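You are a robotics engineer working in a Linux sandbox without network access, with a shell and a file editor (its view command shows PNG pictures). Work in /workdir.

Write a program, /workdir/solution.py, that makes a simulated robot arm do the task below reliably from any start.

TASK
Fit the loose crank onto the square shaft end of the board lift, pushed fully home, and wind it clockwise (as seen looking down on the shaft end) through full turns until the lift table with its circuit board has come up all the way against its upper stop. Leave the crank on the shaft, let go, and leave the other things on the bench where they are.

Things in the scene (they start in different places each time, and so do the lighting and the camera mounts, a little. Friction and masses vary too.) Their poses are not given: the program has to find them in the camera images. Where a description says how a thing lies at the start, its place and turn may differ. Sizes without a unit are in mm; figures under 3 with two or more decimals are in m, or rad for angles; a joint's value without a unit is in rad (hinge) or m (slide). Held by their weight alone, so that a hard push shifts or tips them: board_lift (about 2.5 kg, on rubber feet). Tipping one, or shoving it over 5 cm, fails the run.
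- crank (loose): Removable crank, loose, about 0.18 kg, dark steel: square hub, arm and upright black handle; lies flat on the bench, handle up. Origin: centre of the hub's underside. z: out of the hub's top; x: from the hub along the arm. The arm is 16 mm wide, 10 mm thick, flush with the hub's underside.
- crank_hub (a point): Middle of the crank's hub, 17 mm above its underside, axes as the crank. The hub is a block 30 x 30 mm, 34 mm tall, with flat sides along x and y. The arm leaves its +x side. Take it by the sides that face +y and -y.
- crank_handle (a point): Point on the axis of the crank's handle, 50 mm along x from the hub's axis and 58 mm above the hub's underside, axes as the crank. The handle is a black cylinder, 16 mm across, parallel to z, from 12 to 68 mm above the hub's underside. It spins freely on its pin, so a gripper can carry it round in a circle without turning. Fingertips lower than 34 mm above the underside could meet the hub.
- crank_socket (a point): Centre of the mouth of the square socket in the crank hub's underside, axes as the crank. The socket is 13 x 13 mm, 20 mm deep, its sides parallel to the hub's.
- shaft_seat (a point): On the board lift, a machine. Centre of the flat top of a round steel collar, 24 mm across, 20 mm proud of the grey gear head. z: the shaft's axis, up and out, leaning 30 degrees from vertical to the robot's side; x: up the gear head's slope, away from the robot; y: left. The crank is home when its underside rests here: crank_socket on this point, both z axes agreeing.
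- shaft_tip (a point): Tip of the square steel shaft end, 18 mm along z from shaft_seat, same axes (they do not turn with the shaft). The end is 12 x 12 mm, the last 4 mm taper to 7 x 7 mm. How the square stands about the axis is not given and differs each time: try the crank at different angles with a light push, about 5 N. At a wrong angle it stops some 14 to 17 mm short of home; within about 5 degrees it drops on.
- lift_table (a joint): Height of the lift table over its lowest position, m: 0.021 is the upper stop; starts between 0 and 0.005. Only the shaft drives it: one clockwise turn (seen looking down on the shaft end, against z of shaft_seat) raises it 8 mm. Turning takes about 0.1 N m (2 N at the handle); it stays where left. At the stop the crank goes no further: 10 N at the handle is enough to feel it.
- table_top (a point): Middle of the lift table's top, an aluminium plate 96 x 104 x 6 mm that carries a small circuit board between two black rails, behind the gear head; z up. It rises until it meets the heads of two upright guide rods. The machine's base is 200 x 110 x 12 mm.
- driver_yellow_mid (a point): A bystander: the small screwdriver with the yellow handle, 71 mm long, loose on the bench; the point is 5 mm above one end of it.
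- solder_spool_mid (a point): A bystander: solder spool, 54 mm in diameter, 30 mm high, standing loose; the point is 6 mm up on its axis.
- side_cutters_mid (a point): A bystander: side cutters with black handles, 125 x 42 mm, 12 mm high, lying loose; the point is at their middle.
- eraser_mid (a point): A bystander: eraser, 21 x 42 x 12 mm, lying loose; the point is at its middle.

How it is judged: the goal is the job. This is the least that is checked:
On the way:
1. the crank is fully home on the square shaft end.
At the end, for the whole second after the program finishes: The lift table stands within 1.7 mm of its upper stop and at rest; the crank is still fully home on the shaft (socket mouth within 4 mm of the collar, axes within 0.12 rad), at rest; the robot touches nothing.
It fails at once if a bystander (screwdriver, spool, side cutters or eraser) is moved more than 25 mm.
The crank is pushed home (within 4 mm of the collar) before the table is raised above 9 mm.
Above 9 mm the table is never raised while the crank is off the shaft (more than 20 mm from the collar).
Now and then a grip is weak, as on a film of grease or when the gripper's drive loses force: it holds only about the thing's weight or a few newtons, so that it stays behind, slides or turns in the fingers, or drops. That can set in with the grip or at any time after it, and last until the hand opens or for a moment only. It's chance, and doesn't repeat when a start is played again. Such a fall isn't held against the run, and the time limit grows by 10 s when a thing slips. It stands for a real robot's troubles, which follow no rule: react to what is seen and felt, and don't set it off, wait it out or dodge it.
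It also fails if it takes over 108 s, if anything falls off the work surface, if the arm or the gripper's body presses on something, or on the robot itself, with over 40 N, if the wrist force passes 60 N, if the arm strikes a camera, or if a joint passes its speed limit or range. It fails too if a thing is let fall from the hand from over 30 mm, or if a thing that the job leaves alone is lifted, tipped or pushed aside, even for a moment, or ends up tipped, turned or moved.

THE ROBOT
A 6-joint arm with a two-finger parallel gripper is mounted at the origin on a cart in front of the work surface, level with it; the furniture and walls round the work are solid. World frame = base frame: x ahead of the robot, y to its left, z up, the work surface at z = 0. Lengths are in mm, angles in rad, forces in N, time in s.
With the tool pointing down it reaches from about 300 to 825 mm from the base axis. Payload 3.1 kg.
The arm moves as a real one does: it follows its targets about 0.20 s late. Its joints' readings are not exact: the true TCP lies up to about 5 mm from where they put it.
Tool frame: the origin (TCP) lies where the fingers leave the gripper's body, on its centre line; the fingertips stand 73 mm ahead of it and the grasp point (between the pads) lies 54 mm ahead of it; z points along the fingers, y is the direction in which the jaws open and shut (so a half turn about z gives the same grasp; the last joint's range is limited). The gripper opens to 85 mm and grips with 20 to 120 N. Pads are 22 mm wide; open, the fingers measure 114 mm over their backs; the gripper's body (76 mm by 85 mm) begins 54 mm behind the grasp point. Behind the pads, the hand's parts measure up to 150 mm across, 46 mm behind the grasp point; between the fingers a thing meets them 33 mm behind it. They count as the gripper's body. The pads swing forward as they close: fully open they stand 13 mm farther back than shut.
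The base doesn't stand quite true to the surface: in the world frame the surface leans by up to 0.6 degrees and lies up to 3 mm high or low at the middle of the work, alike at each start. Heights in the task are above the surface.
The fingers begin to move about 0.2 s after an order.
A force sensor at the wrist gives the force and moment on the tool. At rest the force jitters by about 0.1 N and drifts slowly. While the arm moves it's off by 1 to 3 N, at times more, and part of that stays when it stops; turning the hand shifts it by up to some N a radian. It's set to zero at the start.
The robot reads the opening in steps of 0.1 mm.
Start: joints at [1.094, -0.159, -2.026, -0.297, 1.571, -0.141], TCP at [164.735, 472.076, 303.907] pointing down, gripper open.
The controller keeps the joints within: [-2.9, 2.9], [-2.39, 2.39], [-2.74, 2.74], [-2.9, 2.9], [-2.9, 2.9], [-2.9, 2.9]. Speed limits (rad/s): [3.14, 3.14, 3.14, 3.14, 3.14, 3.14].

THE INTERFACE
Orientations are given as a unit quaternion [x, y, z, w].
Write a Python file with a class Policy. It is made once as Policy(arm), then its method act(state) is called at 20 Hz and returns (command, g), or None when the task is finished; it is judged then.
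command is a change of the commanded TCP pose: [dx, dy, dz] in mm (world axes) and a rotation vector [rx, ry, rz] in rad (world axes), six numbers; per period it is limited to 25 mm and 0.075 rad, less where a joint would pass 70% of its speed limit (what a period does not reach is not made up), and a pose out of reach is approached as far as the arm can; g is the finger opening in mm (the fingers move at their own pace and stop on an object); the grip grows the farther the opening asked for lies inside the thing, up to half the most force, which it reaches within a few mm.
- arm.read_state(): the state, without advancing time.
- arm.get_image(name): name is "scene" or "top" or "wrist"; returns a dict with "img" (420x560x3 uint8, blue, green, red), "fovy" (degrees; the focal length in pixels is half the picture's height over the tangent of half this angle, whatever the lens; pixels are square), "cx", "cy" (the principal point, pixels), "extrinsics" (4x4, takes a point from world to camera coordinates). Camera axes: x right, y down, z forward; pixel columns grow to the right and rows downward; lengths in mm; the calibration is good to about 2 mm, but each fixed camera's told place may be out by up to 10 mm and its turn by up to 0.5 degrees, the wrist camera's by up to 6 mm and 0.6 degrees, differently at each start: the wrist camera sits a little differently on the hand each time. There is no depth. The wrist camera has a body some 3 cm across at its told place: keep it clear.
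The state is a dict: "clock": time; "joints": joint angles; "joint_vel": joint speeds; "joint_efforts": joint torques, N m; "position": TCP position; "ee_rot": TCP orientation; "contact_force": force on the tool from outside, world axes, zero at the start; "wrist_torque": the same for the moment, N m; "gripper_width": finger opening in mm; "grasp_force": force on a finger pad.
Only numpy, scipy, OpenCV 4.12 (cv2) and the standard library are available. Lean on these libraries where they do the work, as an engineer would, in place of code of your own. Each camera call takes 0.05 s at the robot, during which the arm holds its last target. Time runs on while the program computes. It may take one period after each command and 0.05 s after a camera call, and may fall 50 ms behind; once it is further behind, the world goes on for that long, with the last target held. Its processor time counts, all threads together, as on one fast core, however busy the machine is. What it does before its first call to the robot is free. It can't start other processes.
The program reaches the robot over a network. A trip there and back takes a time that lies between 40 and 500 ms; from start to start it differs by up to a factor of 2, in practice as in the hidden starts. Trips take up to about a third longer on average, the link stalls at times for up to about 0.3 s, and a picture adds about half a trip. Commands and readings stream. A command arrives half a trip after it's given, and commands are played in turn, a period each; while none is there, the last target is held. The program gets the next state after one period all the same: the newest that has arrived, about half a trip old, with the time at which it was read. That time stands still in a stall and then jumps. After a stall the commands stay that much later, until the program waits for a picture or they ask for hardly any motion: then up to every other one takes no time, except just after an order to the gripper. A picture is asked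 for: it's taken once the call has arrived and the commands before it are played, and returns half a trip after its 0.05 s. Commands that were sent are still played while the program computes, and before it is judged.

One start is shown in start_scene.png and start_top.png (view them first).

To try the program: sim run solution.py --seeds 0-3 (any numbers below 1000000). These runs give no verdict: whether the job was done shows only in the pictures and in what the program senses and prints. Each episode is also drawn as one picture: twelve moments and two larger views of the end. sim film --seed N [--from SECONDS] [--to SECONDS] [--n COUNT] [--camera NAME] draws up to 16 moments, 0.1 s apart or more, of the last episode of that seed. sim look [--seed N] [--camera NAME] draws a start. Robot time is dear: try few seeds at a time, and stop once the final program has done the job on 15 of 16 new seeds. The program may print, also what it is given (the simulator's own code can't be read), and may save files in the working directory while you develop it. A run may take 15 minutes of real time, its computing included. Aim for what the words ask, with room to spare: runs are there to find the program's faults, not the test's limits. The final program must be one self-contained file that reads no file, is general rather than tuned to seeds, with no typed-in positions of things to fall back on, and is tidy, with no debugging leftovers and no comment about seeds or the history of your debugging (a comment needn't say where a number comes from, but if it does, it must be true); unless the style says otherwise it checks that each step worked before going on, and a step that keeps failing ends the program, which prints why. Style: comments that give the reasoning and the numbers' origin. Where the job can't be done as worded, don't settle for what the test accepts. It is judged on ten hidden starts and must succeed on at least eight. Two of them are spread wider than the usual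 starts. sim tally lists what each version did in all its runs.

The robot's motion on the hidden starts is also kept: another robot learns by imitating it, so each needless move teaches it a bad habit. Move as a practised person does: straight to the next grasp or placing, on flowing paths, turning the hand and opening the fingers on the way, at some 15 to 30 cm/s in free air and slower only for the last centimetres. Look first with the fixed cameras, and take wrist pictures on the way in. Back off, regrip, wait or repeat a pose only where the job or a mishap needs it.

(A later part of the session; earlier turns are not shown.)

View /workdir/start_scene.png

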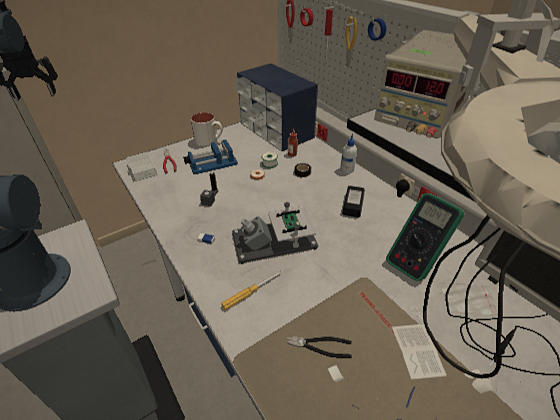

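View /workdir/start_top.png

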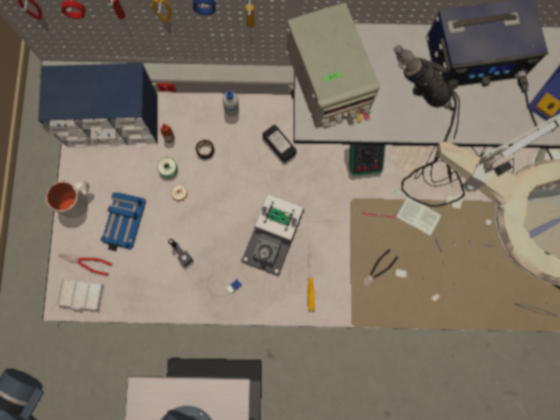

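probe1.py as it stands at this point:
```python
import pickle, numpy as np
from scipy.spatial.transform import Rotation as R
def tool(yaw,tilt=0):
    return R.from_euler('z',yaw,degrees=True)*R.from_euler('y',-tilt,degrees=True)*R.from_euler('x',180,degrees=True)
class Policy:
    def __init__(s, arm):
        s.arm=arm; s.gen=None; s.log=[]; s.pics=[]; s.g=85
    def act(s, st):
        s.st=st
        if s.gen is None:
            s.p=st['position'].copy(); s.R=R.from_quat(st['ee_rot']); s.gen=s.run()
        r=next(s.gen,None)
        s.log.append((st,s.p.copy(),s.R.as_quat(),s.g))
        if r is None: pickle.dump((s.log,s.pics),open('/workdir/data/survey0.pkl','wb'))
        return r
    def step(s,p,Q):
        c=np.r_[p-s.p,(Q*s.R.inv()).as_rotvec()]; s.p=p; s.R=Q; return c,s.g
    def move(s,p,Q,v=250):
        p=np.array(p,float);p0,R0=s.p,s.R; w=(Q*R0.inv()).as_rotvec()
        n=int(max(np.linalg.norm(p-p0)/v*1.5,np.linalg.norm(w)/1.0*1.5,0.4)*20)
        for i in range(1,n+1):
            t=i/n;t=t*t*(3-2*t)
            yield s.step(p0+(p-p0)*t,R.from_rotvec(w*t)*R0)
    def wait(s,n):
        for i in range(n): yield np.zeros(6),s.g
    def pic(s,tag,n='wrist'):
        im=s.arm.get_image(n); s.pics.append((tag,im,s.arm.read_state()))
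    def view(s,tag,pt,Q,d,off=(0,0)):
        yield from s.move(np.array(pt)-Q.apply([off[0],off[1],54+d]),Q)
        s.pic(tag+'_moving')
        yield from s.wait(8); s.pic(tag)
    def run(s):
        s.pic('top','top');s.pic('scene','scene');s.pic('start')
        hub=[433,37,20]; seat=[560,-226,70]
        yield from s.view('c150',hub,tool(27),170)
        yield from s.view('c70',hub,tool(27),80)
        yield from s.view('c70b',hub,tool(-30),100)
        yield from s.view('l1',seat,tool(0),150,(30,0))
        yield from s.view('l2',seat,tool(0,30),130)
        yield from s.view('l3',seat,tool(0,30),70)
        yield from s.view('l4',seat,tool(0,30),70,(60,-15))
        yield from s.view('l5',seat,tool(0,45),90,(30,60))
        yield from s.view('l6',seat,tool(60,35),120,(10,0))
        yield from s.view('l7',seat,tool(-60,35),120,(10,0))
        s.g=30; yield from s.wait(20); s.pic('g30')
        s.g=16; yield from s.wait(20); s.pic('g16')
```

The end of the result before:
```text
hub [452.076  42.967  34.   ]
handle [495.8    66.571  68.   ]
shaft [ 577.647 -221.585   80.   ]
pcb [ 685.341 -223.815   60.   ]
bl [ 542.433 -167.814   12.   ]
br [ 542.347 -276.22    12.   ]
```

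```bash
cd /workdir; sed -i 's/hub=\[433,37,20\]; seat=\[560,-226,70\]/hub=[452,43,20]; seat=[580,-222,70]/' probe1.py; sim run probe1.py --seeds 0
cat > t2.py <<'E'
import pickle,cv2,numpy as np
log,pics=pickle.load(open('data/survey0.pkl','rb'))
P=[p for p in pics if 'moving' not in p[0]][3:]
ims=[cv2.putText(p[1]['img'].copy(),p[0],(5,20),0,0.7,(0,0,255),2) for p in P]
cv2.imwrite('m.png',np.vstack([np.hstack(ims[i*3:i*3+3]) for i in range(4)]))
E
python3 t2.py
```

View /workdir/m.png

```text
seed 0: ran (28.89 s)
  peaks (forces smoothed over 0.04 s; joint_speed as a share of its limit): {'wrist_N': 2.47, 'joint_speed': 0.65}
seed 0 drawn, picture: /workdir/pics/film_3_0.png
1 run
```

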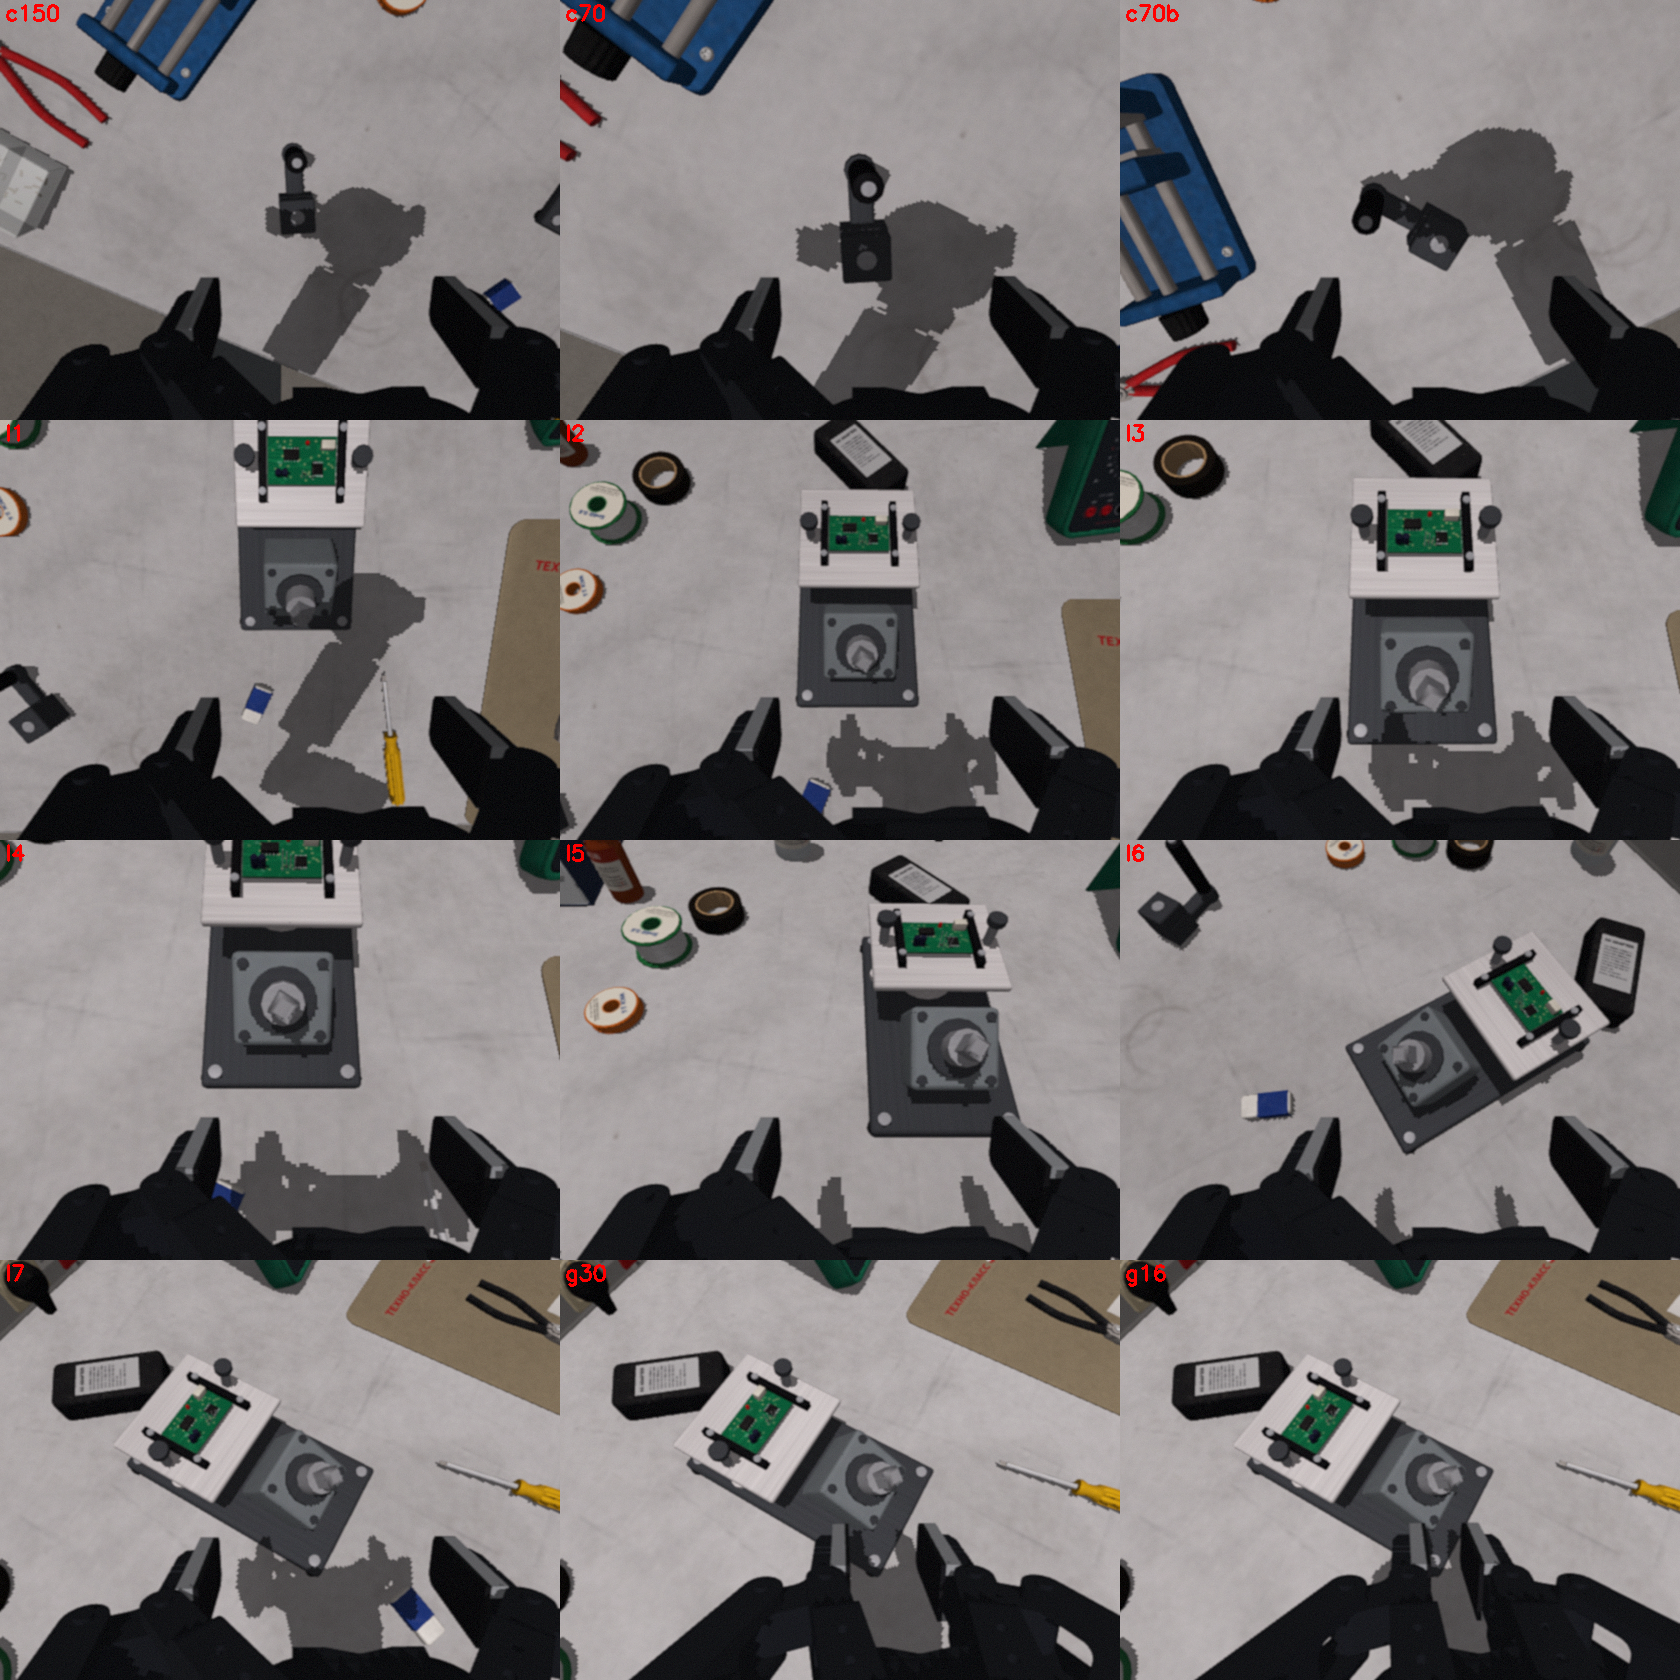

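```bash
cd /workdir; cat > t2.py <<'E'
import pickle,cv2,numpy as np
from scipy.spatial.transform import Rotation as R
np.set_printoptions(precision=3,suppress=True,linewidth=200)
log,pics=pickle.load(open('data/survey0.pkl','rb'))
P={p[0]:p[1] for p in pics}
def crop(t,x,y,w=150,k=6): return (255*(cv2.resize(P[t]['img'][y:y+w,x:x+w],None,fx=k,fy=k,interpolation=cv2.INTER_CUBIC)/255.)**0.6).astype('u1')
cv2.imwrite('m.png',np.vstack([np.hstack([crop('l4',210,90),crop('l3',230,180)]),np.hstack([crop('c70',230,145),crop('l7',240,145)])]))
for st,p,q,g in log[:60]+log[60::8]:
    print('%.3f'%st['clock'],p,st['position']-p,np.degrees((R.from_quat(st['ee_rot'])*R.from_quat(q).inv()).as_rotvec()),st['contact_force'],st['gripper_width'])
for t,im,st in pics[2:]:
    T=np.eye(4);T[:3,:3]=R.from_quat(st['ee_rot']).as_matrix();T[:3,3]=st['position']
    print(t,st['clock'],(np.linalg.inv(T)@np.linalg.inv(im['extrinsics']))[:3,3],np.abs(st['joint_vel']).max(),st['joints'])
E
python3 t2.py
```

View /workdir/m.png

```text
0.000 [163.214 469.312 298.628] [-0.223  0.329  0.042] [-0.     0.001  0.034] [0. 0. 0.] 85.40999999999998
0.908 [163.874 468.338 298.503] [-0.876  1.294  0.212] [ 0.003 -0.001  0.132] [ 0.062 -0.086  0.004] 85.40999999999998
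0.958 [164.956 466.741 298.298] [-1.958  2.886  0.419] [0.002 0.002 0.295] [-0.024 -0.043  0.093] 85.40999999999998
1.008 [166.445 464.543 298.017] [-3.454  5.09   0.706] [0.001 0.006 0.522] [ 0.062 -0.061 -0.072] 85.40999999999998
1.058 [168.327 461.765 297.661] [-5.33   7.867  1.056] [-0.003  0.011  0.806] [-0.02  -0.069 -0.059] 85.40999999999998
1.100 [170.587 458.428 297.233] [-7.586 11.199  1.485] [-0.006  0.017  1.147] [ 0.025 -0.05  -0.028] 85.40999999999998
1.158 [173.211 454.554 296.737] [-10.223  15.077   1.981] [-0.01   0.023  1.547] [ 0.04  -0.128 -0.042] 85.40999999999998
1.200 [176.185 450.165 296.174] [-13.202  19.408   2.617] [-0.007  0.028  1.994] [ 0.216  0.053 -0.462] 85.40999999999998
1.258 [179.493 445.281 295.548] [-16.482  24.207   4.068] [ 0.073 -0.008  2.486] [-0.212  0.082 -0.168] 85.14999999999999
1.308 [183.121 439.925 294.862] [-19.681  29.253   5.825] [ 0.181 -0.062  2.975] [-0.865 -0.022 -0.772] 85.02
1.358 [187.055 434.118 294.118] [-22.669  34.54    8.144] [ 0.403 -0.181  3.445] [-0.139  0.919  0.082] 85.02
1.408 [191.28  427.881 293.319] [-25.706  39.235   9.52 ] [ 0.49  -0.282  3.894] [-0.118  0.818  0.086] 85.02
1.458 [195.781 421.236 292.467] [-28.83   43.554  10.1  ] [ 0.514 -0.278  4.405] [-0.819  0.467 -0.321] 85.02
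1.508 [200.545 414.204 291.566] [-30.744  47.312  10.641] [ 0.508 -0.324  4.751] [ 0.692  0.448 -0.174] 85.02
1.550 [205.555 406.807 290.618] [-33.291  51.645  11.277] [ 0.512 -0.35   5.172] [-0.196  0.701  0.173] 85.02
1.608 [210.799 399.067 289.626] [-34.692  54.472  11.748] [ 0.517 -0.384  5.427] [0.119 1.041 0.484] 85.02
1.658 [216.261 391.004 288.593] [-36.577  57.802  12.261] [ 0.519 -0.405  5.743] [0.329 0.261 0.447] 85.02
1.708 [221.926 382.64  287.522] [-38.413  60.964  12.75 ] [ 0.518 -0.425  6.047] [ 0.565  0.483 -0.053] 85.02
1.750 [227.781 373.998 286.414] [-40.895  64.942  13.314] [ 0.513 -0.437  6.441] [ 0.19   0.736 -0.13 ] 85.02
1.808 [233.81  365.097 285.274] [-41.903  66.823  13.645] [ 0.514 -0.459  6.618] [ 0.074  0.585 -0.415] 85.02
1.858 [239.999 355.96  284.103] [-43.55   69.538  14.09 ] [ 0.52  -0.48   6.882] [ 1.028 -0.466 -0.128] 85.02
1.908 [246.334 346.608 282.904] [-45.114  72.129  14.575] [ 0.537 -0.506  7.134] [ 0.798 -0.136  0.204] 85.02
1.958 [252.8   337.063 281.681] [-46.571  74.571  15.07 ] [ 0.559 -0.538  7.372] [ 1.191 -0.559 -0.041] 85.02
2.008 [259.382 327.346 280.436] [-47.925  76.851  15.553] [ 0.583 -0.576  7.594] [ 1.069 -0.288  0.149] 85.02
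2.058 [266.067 317.479 279.172] [-49.138  78.967  16.049] [ 0.612 -0.62   7.797] [0.902 0.099 0.216] 85.02
2.100 [272.838 307.483 277.891] [-51.194  82.272  16.656] [ 0.634 -0.659  8.126] [0.639 0.063 0.718] 85.02
2.158 [279.682 297.379 276.596] [-51.193  82.674  16.983] [ 0.67  -0.725  8.153] [ 0.393  0.067 -0.254] 85.02
2.208 [286.585 287.19  275.291] [-52.027  84.264  17.439] [ 0.699 -0.785  8.302] [-0.054 -0.266  0.218] 85.02
2.258 [293.531 276.936 273.977] [-52.741  85.667  17.854] [ 0.724 -0.845  8.433] [1.596 0.28  0.794] 85.02
2.308 [300.506 266.639 272.657] [-53.461  86.735  18.006] [ 0.698 -0.855  8.546] [1.089 0.531 1.048] 85.02
2.358 [307.496 256.321 271.335] [-54.058  87.628  18.058] [ 0.671 -0.863  8.639] [ 0.971 -0.002 -0.159] 85.02
2.408 [314.485 246.002 270.013] [-54.511  88.377  18.199] [ 0.653 -0.886  8.715] [ 2.067 -0.262 -0.067] 85.02
2.458 [321.461 235.705 268.693] [-54.846  88.934  18.283] [ 0.634 -0.905  8.771] [ 1.35  -0.242 -0.288] 85.02
2.508 [328.407 225.451 267.379] [-55.072  89.317  18.346] [ 0.614 -0.924  8.809] [ 1.008 -0.989 -0.549] 85.02
2.550 [335.309 215.262 266.074] [-56.331  91.168  18.566] [ 0.587 -0.929  9.001] [ 1.656 -0.418  0.172] 85.02
2.608 [342.153 205.158 264.779] [-55.27   89.442  18.21 ] [ 0.54  -0.917  8.829] [ 1.749 -0.793 -0.157] 85.02
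2.658 [348.925 195.162 263.498] [-55.293  89.171  17.928] [ 0.482 -0.874  8.812] [ 2.212 -0.551  0.104] 85.02
2.708 [355.609 185.295 262.234] [-55.273  88.674  17.519] [ 0.412 -0.803  8.773] [ 2.008 -0.001 -0.555] 85.02
2.758 [362.191 175.578 260.989] [-55.222  87.97   16.955] [ 0.33  -0.697  8.719] [ 3.103  0.377 -0.732] 85.02
2.808 [368.657 166.033 259.765] [-54.855  87.201  16.604] [ 0.29  -0.664  8.643] [ 2.62  -0.829 -0.401] 85.02
2.858 [374.992 156.681 258.567] [-54.215  86.343  16.59 ] [ 0.278 -0.691  8.549] [ 2.544 -1.351  0.388] 85.02
2.908 [381.181 147.544 257.396] [-53.483  85.283  16.486] [ 0.26  -0.707  8.436] [ 3.011 -1.355 -0.154] 85.02
2.950 [387.21  138.644 256.256] [-53.865  85.651  16.66 ] [ 0.244 -0.729  8.476] [ 3.215 -0.986  0.14 ] 85.02
3.008 [393.065 130.001 255.148] [-51.861  82.509  17.319] [ 0.267 -0.892  8.157] [ 1.476 -2.455  0.399] 85.02
3.058 [398.731 121.637 254.077] [-50.692  80.915  17.896] [ 0.272 -1.013  7.988] [ 3.094 -1.129  1.357] 85.02
3.108 [404.192 113.575 253.043] [-49.572  79.084  17.778] [ 0.247 -1.036  7.802] [ 3.702 -0.422  0.02 ] 85.02
3.150 [409.436 105.834 252.052] [-49.364  78.684  17.808] [ 0.22  -1.052  7.763] [ 3.332 -1.186 -0.114] 85.02
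3.208 [414.447  98.437 251.104] [-46.946  74.839  17.197] [ 0.186 -1.061  7.371] [ 2.917 -2.049  0.467] 85.02
3.258 [419.21   91.405 250.203] [-45.776  72.37   16.151] [ 0.141 -0.988  7.131] [ 3.87  -1.42   0.397] 85.02
3.308 [423.711  84.76  249.351] [-44.643  69.697  14.775] [ 0.098 -0.885  6.869] [ 4.162 -2.38   0.176] 85.02
3.358 [427.936  78.524 248.552] [-43.592  66.817  12.985] [ 0.053 -0.737  6.588] [ 3.503 -2.471 -0.128] 85.02
3.408 [431.87   72.716 247.808] [-42.447  63.809  11.162] [ 0.015 -0.567  6.292] [ 2.716 -2.049 -0.128] 85.02
3.458 [435.498  67.36  247.122] [-40.599  60.693  10.475] [-0.004 -0.541  5.973] [ 3.605 -1.755  0.036] 85.02
3.500 [438.806  62.477 246.496] [-39.294  58.784  10.392] [-0.015 -0.567  5.777] [ 4.16  -1.622 -0.514] 85.02
3.558 [441.78   58.087 245.933] [-36.122  54.002   9.859] [-0.029 -0.58   5.286] [ 4.223 -2.984 -0.32 ] 85.02
3.600 [444.404  54.213 245.437] [-34.566  51.593   9.565] [-0.041 -0.581  5.039] [ 3.259 -1.927 -0.759] 85.02
3.658 [446.664  50.877 245.009] [-31.241  46.544   8.939] [-0.053 -0.585  4.522] [ 3.33  -2.398 -0.419] 85.02
3.708 [448.546  48.098 244.653] [-28.603  42.528   8.46 ] [-0.064 -0.591  4.111] [ 3.817 -2.842  0.15 ] 85.02
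3.758 [450.036  45.9   244.372] [-25.845  38.341   7.941] [-0.073 -0.595  3.684] [ 4.283 -2.44   0.536] 85.02
3.808 [451.117  44.303 244.167] [-22.72   33.998   7.549] [-0.081 -0.61   3.244] [ 4.272 -2.45  -0.381] 85.02
3.858 [451.777  43.329 244.042] [-19.155  29.531   7.452] [-0.051 -0.665  2.779] [ 4.263 -2.207 -0.001] 85.02
4.592 [452.  43. 244.] [1.805 0.412 5.211] [ 0.023 -0.817 -0.226] [ 4.232 -2.444  0.011] 85.02
5.325 [452.    43.   173.44] [ 2.237  2.441 75.859] [ 0.093 -0.925  0.011] [ 3.84  -2.555 -0.22 ] 85.02
6.042 [452.  43. 154.] [3.619 2.583 8.518] [ 0.089 -1.055  0.037] [ 4.386 -2.573  0.256] 85.02
6.758 [452.     43.    155.579] [1.769 2.68  3.728] [ 0.067 -0.837  4.536] [ 4.263 -2.513  0.34 ] 85.02
7.150 [452.     43.    162.454] [ 1.751  2.68  -3.167] [-0.042 -0.836 19.678] [ 4.947 -2.677  1.25 ] 85.02
7.550 [452.     43.    170.274] [-1.169  2.576 -8.681] [-0.031 -0.282 23.428] [ 5.646 -4.617 -0.333] 85.02
7.950 [452.  43. 174.] [-0.971  2.245 -4.671] [-0.273 -0.132 12.139] [ 5.115 -7.294  0.317] 85.02
8.683 [452.  43. 174.] [1.372 2.441 4.442] [-0.593 -0.473  0.043] [ 4.93 -8.93 -0.05] 85.02
9.400 [465.019   7.794 187.285] [-11.125  37.656  -7.849] [-0.614 -0.543 -3.976] [ 4.738 -8.893  0.085] 85.02
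9.800 [494.715 -72.506 217.587] [-29.717  91.834 -26.619] [-0.489 -0.645 -9.183] [ 4.866 -8.081  0.084] 85.02
10.192 [ 527.045 -159.927  250.576] [-34.437 108.193 -29.747] [ -0.531  -1.063 -11.023] [ 4.804 -6.233  0.409] 85.02
10.592 [ 547.963 -216.493  271.922] [-22.61   77.763 -17.941] [-0.485 -1.085 -7.596] [ 5.486 -6.394  0.626] 85.02
11.350 [ 550. -222.  274.] [1.    2.168 5.655] [-0.429 -0.766 -0.139] [ 5.161 -5.525  0.176] 85.02
12.075 [ 533.926 -222.     262.424] [17.739  2.253 16.809] [-0.287  7.001 -0.032] [ 5.375 -5.301  0.157] 85.02
12.475 [ 491.013 -222.     231.518] [50.775  6.695 35.574] [-0.031 20.114  0.541] [ 5.194 -4.892  1.916] 85.02
13.208 [ 488.    -222.     229.349] [3.413 1.913 7.062] [-0.384 -0.7   -0.108] [ 4.851 -5.493  3.585] 85.02
13.933 [ 513.312 -222.     185.506] [-23.511   2.389  49.122] [-0.261 -0.791 -0.137] [ 4.631 -5.389  3.83 ] 85.02
14.658 [ 518.    -222.     177.387] [0.299 2.065 4.898] [-0.148 -0.702 -0.145] [ 4.54  -5.474  3.431] 85.02
15.383 [ 474.157 -234.656  152.075] [45.589 15.148 30.542] [-0.247 -0.782 -0.127] [ 4.553 -5.504  3.544] 85.02
16.100 [ 466.038 -237.     147.387] [2.72  2.251 6.043] [-0.301 -0.817 -0.177] [ 4.991 -5.349  3.622] 85.02
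16.825 [ 459.316 -181.444  149.775] [  8.469 -53.091   2.89 ] [-0.242 10.312 -0.159] [ 4.991 -5.552  3.618] 85.02
17.542 [ 456.963 -162.     150.61 ] [2.391 1.507 4.964] [-0.333 -0.483 -0.008] [ 3.795 -5.112  4.599] 85.02
18.258 [ 461.772 -172.693  154.524] [-2.987 13.332  1.342] [ 0.18  -1.422 -4.329] [ 3.8   -5.469  4.947] 85.02
18.667 [ 483.204 -220.352  171.966] [-20.498  52.829 -16.135] [  1.886  -3.012 -18.322] [ 3.628 -4.789  4.129] 85.02
19.067 [ 509.086 -277.905  193.029] [-25.098  65.29  -23.721] [  2.388  -3.442 -23.44 ] [ 2.149 -3.528  4.248] 85.02
19.467 [ 525.178 -313.691  206.125] [-14.825  44.469 -17.536] [  2.117  -2.38  -15.538] [ 1.446 -2.061  3.968] 85.02
20.183 [ 526.003 -315.525  206.797] [1.556 4.31  4.061] [ 0.699 -0.57  -0.228] [ 0.807 -1.027  4.059] 85.02
20.900 [ 526.003 -310.609  206.797] [ 1.726 -2.469  5.195] [ 0.547 -0.608  2.991] [ 0.932 -0.907  3.919] 85.02
21.300 [ 526.003 -291.22   206.797] [  1.104 -19.963   2.798] [ 0.535 -0.417 12.329] [ 0.98  -0.708  3.86 ] 85.02
21.708 [ 526.003 -261.584  206.797] [  1.207 -32.326   2.874] [ 0.244 -0.45  19.216] [ 1.859 -2.126  3.73 ] 85.02
22.108 [ 526.003 -226.524  206.797] [  2.309 -38.338   7.589] [-0.32  -0.764 23.22 ] [ 3.694 -3.472  4.348] 85.02
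22.500 [ 526.003 -190.86   206.797] [  2.478 -39.571   7.385] [-0.524 -0.564 24.413] [ 3.968 -5.093  4.436] 85.02
22.908 [ 526.003 -159.416  206.797] [  2.601 -34.258   7.348] [-0.589 -0.469 21.275] [ 4.186 -7.045  4.928] 85.02
23.308 [ 526.003 -137.014  206.797] [  3.266 -23.49    4.732] [-0.267 -0.546 15.587] [ 3.325 -9.121  4.027] 85.02
23.700 [ 526.003 -128.475  206.797] [ 2.264 -9.067  3.272] [-0.224 -0.293  6.613] [  2.306 -10.204   4.151] 85.02
24.425 [ 526.003 -128.475  206.797] [1.65  2.375 4.862] [-0.725 -0.178 -0.124] [  2.57  -10.932   4.218] 85.02
25.142 [ 526.003 -128.475  206.797] [1.757 2.473 5.236] [-0.79  -0.188 -0.153] [  2.415 -10.831   4.083] 85.02
25.542 [ 526.003 -128.475  206.797] [1.746 2.463 5.23 ] [-0.791 -0.187 -0.154] [  2.458 -10.795   4.063] 33.019999999999996
26.267 [ 526.003 -128.475  206.797] [1.752 2.466 5.233] [-0.79  -0.188 -0.154] [  2.438 -10.832   4.126] 30.029999999999998
26.658 [ 526.003 -128.475  206.797] [1.749 2.471 5.235] [-0.791 -0.188 -0.154] [  2.439 -10.727   4.197] 15.989999999999997
26.917 [ 526.003 -128.475  206.797] [1.747 2.463 5.216] [-0.79  -0.185 -0.155] [  2.439 -10.834   4.055] 15.989999999999997
start 0.85 [ 69.531 -15.166 -70.381] 0.0006885734407685201 [ 1.094 -0.159 -2.033 -0.289  1.574 -0.141]
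c150_moving 4.2917 [ 69.109 -23.026 -70.834] 0.05979669589799616 [-0.058 -0.241 -2.266 -0.468  1.573 -0.527]
c150 5.0167 [ 69.356 -14.636 -70.373] 0.0049166449704734615 [-0.056 -0.237 -2.263 -0.469  1.573 -0.527]
c70_moving 5.8333 [ 70.432 -14.705 -91.074] 0.368270461949603 [-0.055 -0.048 -2.374 -0.774  1.573 -0.527]
c70 6.55 [ 69.638 -15.105 -70.626] 0.0024331183113467693 [-0.055 -0.022 -2.394 -0.816  1.573 -0.527]
c70b_moving 8.3333 [ 68.674 -17.865 -69.152] 0.17001031778593698 [-0.053 -0.073 -2.376 -0.733  1.563  0.453]
c70b 9.05 [ 69.483 -15.145 -70.259] 0.0013195421724896412 [-0.051 -0.08  -2.368 -0.727  1.56   0.472]
l1_moving 11.15 [ 68.004 -25.821 -68.877] 0.11334114024254614 [-0.495  0.135 -1.818 -0.401  1.572 -0.485]
l1 11.875 [ 69.499 -15.151 -70.37 ] 0.0008097463118188806 [-0.498  0.145 -1.807 -0.396  1.573 -0.498]
l2_moving 12.9583 [ 85.717 -16.792 -65.069] 0.5117246391303089 [-0.631  0.157 -2.301 -1.313  1.858 -0.571]
l2 13.6833 [ 69.743 -15.178 -70.465] 0.002346150134065714 [-0.645  0.169 -2.33  -1.375  1.879 -0.573]
l3_moving 14.4083 [ 70.364 -15.141 -87.999] 0.28455479339497114 [-0.617  0.378 -2.274 -1.527  1.869 -0.546]
l3 15.1333 [ 69.451 -15.146 -70.428] 0.0012672289667569666 [-0.607  0.408 -2.255 -1.55   1.863 -0.538]
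l4_moving 15.85 [ 89.054 -23.011 -69.826] 0.21252387519620855 [-0.687  0.431 -2.36  -1.656  1.895 -0.612]
l4 16.575 [ 69.629 -15.175 -70.415] 0.0008386638496210416 [-0.701  0.435 -2.379 -1.674  1.903 -0.626]
l5_moving 17.35 [ 74.886   6.153 -63.914] 0.6491727160804983 [-0.631  0.677 -2.447 -2.218  1.987 -0.486]
l5 18.0667 [ 69.578 -15.168 -70.4  ] 0.0016243137469696082 [-0.618  0.713 -2.45  -2.291  1.995 -0.46 ]
l6_moving 19.9333 [ 70.957 -19.354 -66.532] 0.27671791329782264 [-0.796  0.302 -1.807 -0.36   2.18  -1.879]
l6 20.65 [ 69.54  -15.239 -70.25 ] 0.0020888777589711887 [-0.8    0.309 -1.777 -0.327  2.17  -1.904]
l7_moving 24.0833 [ 70.1   -14.286 -68.576] 0.1120822789300784 [-0.244  0.33  -2.275 -1.495  1.142  0.693]
l7 24.7917 [ 69.506 -15.154 -70.338] 0.001779177478904991 [-0.238  0.324 -2.273 -1.484  1.131  0.706]
g30 26.1083 [ 69.524 -15.169 -70.379] 0.0009554343159816429 [-0.238  0.324 -2.273 -1.484  1.13   0.706]
g16 27.5083 [ 69.532 -15.163 -70.382] 0.0007255572983895131 [-0.238  0.324 -2.273 -1.484  1.13   0.706]
```

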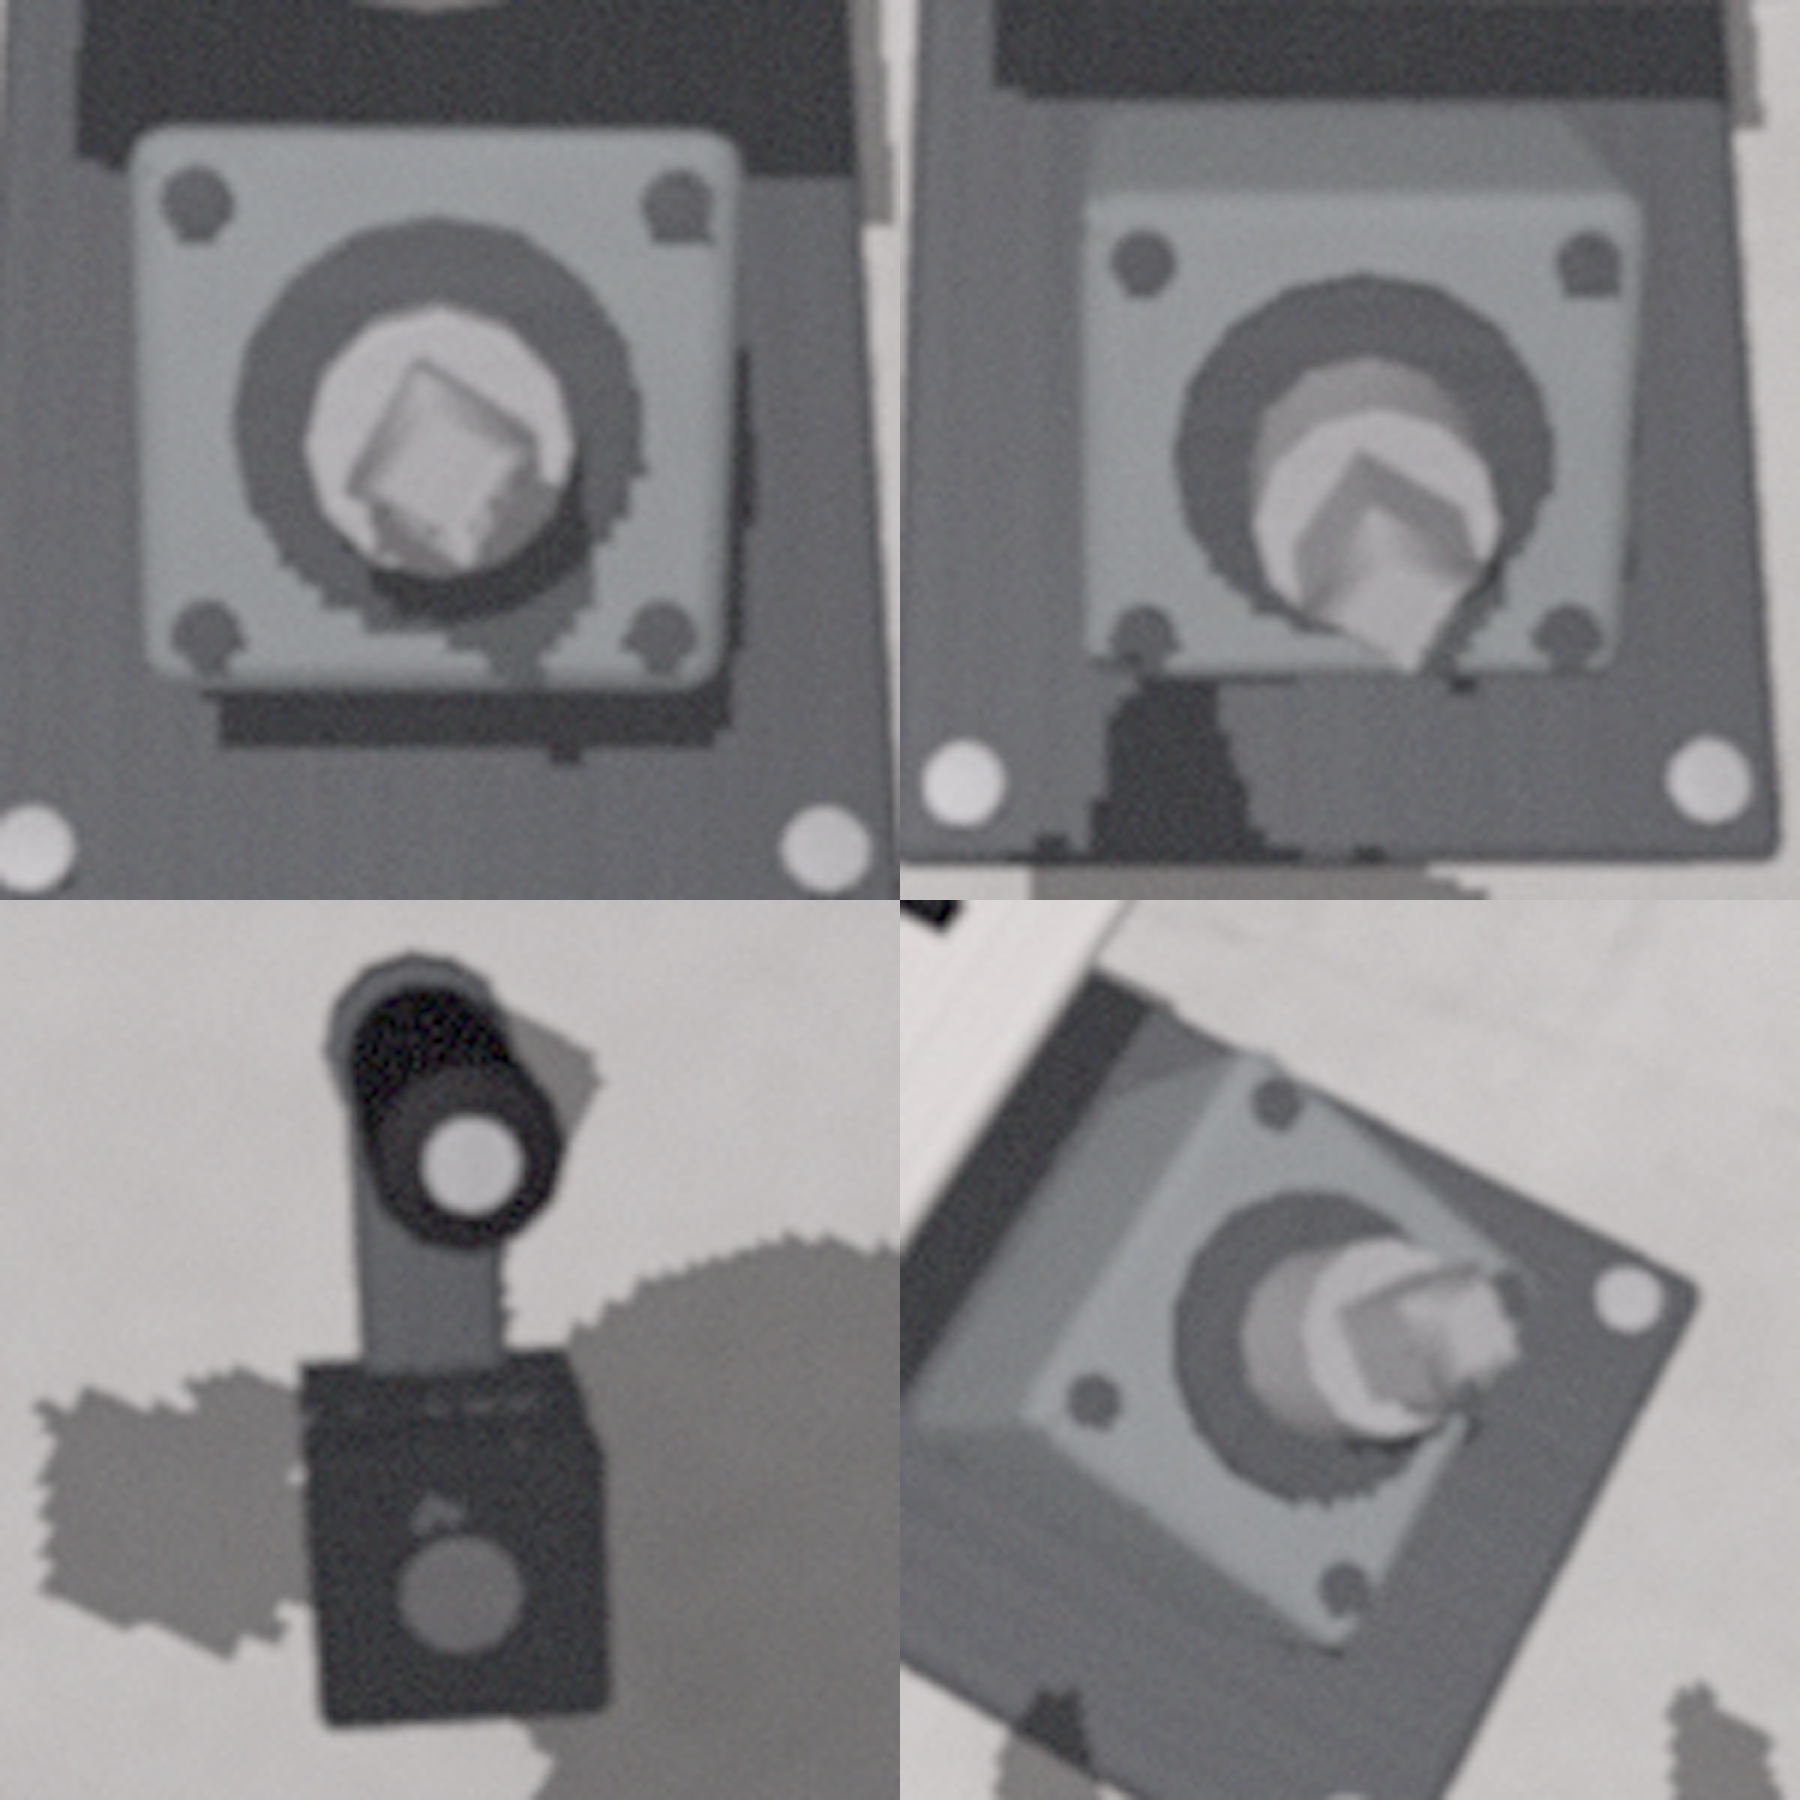

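```bash
cd /workdir; cat > t3.py <<'E'
import pickle,cv2,numpy as np
np.set_printoptions(precision=1,suppress=True,linewidth=200)
log,pics=pickle.load(open('data/survey0.pkl','rb'))
P={p[0]:p[1] for p in pics}
off={'l1':(0,420),'l2':(560,420),'l3':(1120,420),'l4':(0,840),'l5':(560,840),'l6':(1120,840),'l7':(0,1260)}
O={'scrL':dict(l1=(250,621),l2=(807,695),l3=(1360,730),l4=(215,1071),l5=(884,1119),l6=(1357,1048),l7=(361,1471)),
'scrR':dict(l2=(908,695),l3=(1485,730),l4=(347,1071),l6=(1409,1137),l7=(314,1560)),
'bFL':dict(l1=(272,573),l2=(832,623),l3=(1390,644),l4=(243,964),l5=(921,1016),l7=(303,1439)),
'bFR':dict(l1=(329,573),l2=(889,623),l3=(1464,644),l4=(323,964),l5=(991,1016),l7=(272,1489)),
'bNL':dict(l2=(832,673),l3=(1390,705),l4=(244,1036),l5=(918,1081)),
'bNR':dict(l2=(887,673),l3=(1461,705),l4=(320,1036),l5=(990,1081),l7=(314,1520)),
'collar':dict(l2=(862,654),l3=(1429,687),l4=(283,1004),l5=(966,1048),l7=(319,1478)),
'rodL':dict(l1=(244,455),l2=(809,521),l3=(1361,515),l5=(887,918),l6=(1502,944),l7=(223,1366)),
'rodR':dict(l1=(363,456),l2=(911,522),l3=(1491,516),l5=(997,919),l6=(1570,1028),l7=(159,1450)),
'rsNL':dict(l1=(262,491),l2=(825,547),l3=(1381,555),l4=(235,877),l5=(902,953),l7=(234,1397)),
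'rsNR':dict(l1=(340,491),l2=(893,548),l3=(1469,556),l4=(329,878),l5=(981,954),l7=(197,1459)),
'rsFL':dict(l1=(262,426),l2=(825,505),l3=(1382,498),l7=(194,1377)),
'tNL':dict(l1=(238,526),l2=(799,585),l3=(1350,596),l4=(202,922),l5=(873,987)),
'tNR':dict(l1=(363,526),l2=(919,586),l3=(1499,597),l4=(362,923),l5=(1011,988),l7=(220,1511)),
'tFL':dict(l2=(802,490),l3=(1354,478),l5=(869,904),l7=(187,1355)),
'tFR':dict(l2=(913,490),l3=(1491,479),l5=(990,905),l7=(114,1445)),
'baseNL':dict(l1=(241,629),l2=(796,706),l3=(1348,744),l4=(202,1087),l5=(868,1136),l6=(1345,1044)),
'baseNR':dict(l1=(351,629),l2=(919,707),l3=(1497,744),l4=(361,1087),l6=(1408,1153)),
'headFL':dict(l3=(1381,633),l4=(232,951),l7=(299,1429)),'headFR':dict(l3=(1474,633),l4=(333,952),l7=(261,1491)),
'pcbNL':dict(l1=(268,486),l2=(829,552),l3=(1387,552),l4=(241,879)),'pcbFL':dict(l1=(268,436),l2=(829,516),l3=(1388,508)),
}
X={}
for k,o in O.items():
    A=np.zeros((3,3));b=np.zeros(3);rays=[]
    for t,(u,v) in o.items():
        c=P[t];u-=off[t][0];v-=off[t][1]
        f=210/np.tan(np.radians(c['fovy'])/2);C=np.linalg.inv(c['extrinsics']);r=C[:3,:3]@[(u-c['cx'])/f,(v-c['cy'])/f,1];r/=np.linalg.norm(r)
        M=np.eye(3)-np.outer(r,r);A+=M;b+=M@C[:3,3];rays.append((M,C[:3,3]))
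    x=np.linalg.solve(A,b);X[k]=x;print(k,x,np.array([np.linalg.norm(M@(x-c)) for M,c in rays]))
for k in X: print(k,X[k]-X['collar']*[1,1,0])
E
python3 t3.py
python3 -c "
import pickle,cv2,numpy as np
log,pics=pickle.load(open('data/survey0.pkl','rb'))
P={p[0]:p[1] for p in pics}
def crop(t,x,y,w=150,k=6): return (255*(cv2.resize(P[t]['img'][y:y+w,x:x+w],None,fx=k,fy=k,interpolation=cv2.INTER_CUBIC)/255.)**0.5).astype('u1')
cv2.imwrite('m.png',np.vstack([np.hstack([crop('l4',110,260),crop('l4',405,260)]),np.hstack([crop('l3',225,40),crop('l5',302,40)])]))
"
```

View /workdir/m.png

```text
scrL [ 537.7 -187.8   78.7] [20.6  9.   8.  10.1 28.1 11.8 41.3]
scrR [ 542.1 -246.6    1.6] [18.  19.5 18.6 17.9 73.2]
bFL [ 585.5 -200.8   91.7] [10.6  4.   3.7  5.9 13.6 24.9]
bFR [ 594.4 -235.1   59.8] [ 7.8  6.6  8.1  8.4  9.  39.2]
bNL [ 557.2 -195.4   41.5] [0.9 0.4 0.4 1. ]
bNR [ 557.6 -233.7   36. ] [ 8.1  9.8  9.4 10.5 37.4]
collar [ 567.  -219.2   68. ] [0.1 1.2 0.6 1.1 2.2]
rodL [ 648.1 -190.7  123.4] [20.6  8.9  7.7 26.8 10.  37.9]
rodR [ 676.4 -247.    76.2] [14.8 13.5 14.7 12.6 16.4 70.8]
rsNL [ 638.4 -196.    96.3] [13.3  5.3  4.2  9.2 18.1 31.1]
rsNR [ 656.4 -238.6   60.2] [10.5  9.3 10.9 10.5 10.6 50.8]
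rsFL [ 660.9 -198.2  131. ] [19.5  8.4  9.7 15.6]
tNL [ 629.8 -167.8   52.6] [0.9 0.3 0.5 0.7 1.1]
tNR [ 611.5 -241.1   90.2] [26.2 19.  17.4 21.1 14.1 82.6]
tFL [ 638.8 -182.3  152.2] [ 7.7  4.8 36.8 28.8]
tFR [ 641.7 -215.8  147.6] [30.8 26.  28.3 65.2]
baseNL [ 532.  -162.8    5.9] [0.9 0.6 1.4 0.5 1.  3.3]
baseNR [ 532.  -274.2    5.9] [1.2 1.6 1.4 0.6 4.7]
headFL [ 576.2 -201.7  136. ] [ 8.2 14.4 12.6]
headFR [ 608.4 -233.9   40.2] [20.2 19.6 39. ]
pcbNL [ 658.9 -193.1   57.9] [0.4 0.9 0.9 0.6]
pcbFL [ 693.9 -193.5   57.7] [0.5 1.1 0.8]
scrL [-29.3  31.3  78.7]
scrR [-24.9 -27.5   1.6]
bFL [18.5 18.4 91.7]
bFR [ 27.3 -16.   59.8]
bNL [-9.9 23.8 41.5]
bNR [ -9.4 -14.5  36. ]
collar [ 0.  0. 68.]
rodL [ 81.1  28.4 123.4]
rodR [109.3 -27.9  76.2]
rsNL [71.3 23.2 96.3]
rsNR [ 89.4 -19.5  60.2]
rsFL [ 93.9  21.  131. ]
tNL [62.7 51.3 52.6]
tNR [ 44.4 -21.9  90.2]
tFL [ 71.8  36.9 152.2]
tFR [ 74.7   3.4 147.6]
baseNL [-35.   56.4   5.9]
baseNR [-35.  -55.    5.9]
headFL [  9.1  17.5 136. ]
headFR [ 41.3 -14.7  40.2]
pcbNL [91.9 26.  57.9]
pcbFL [126.9  25.7  57.7]
```

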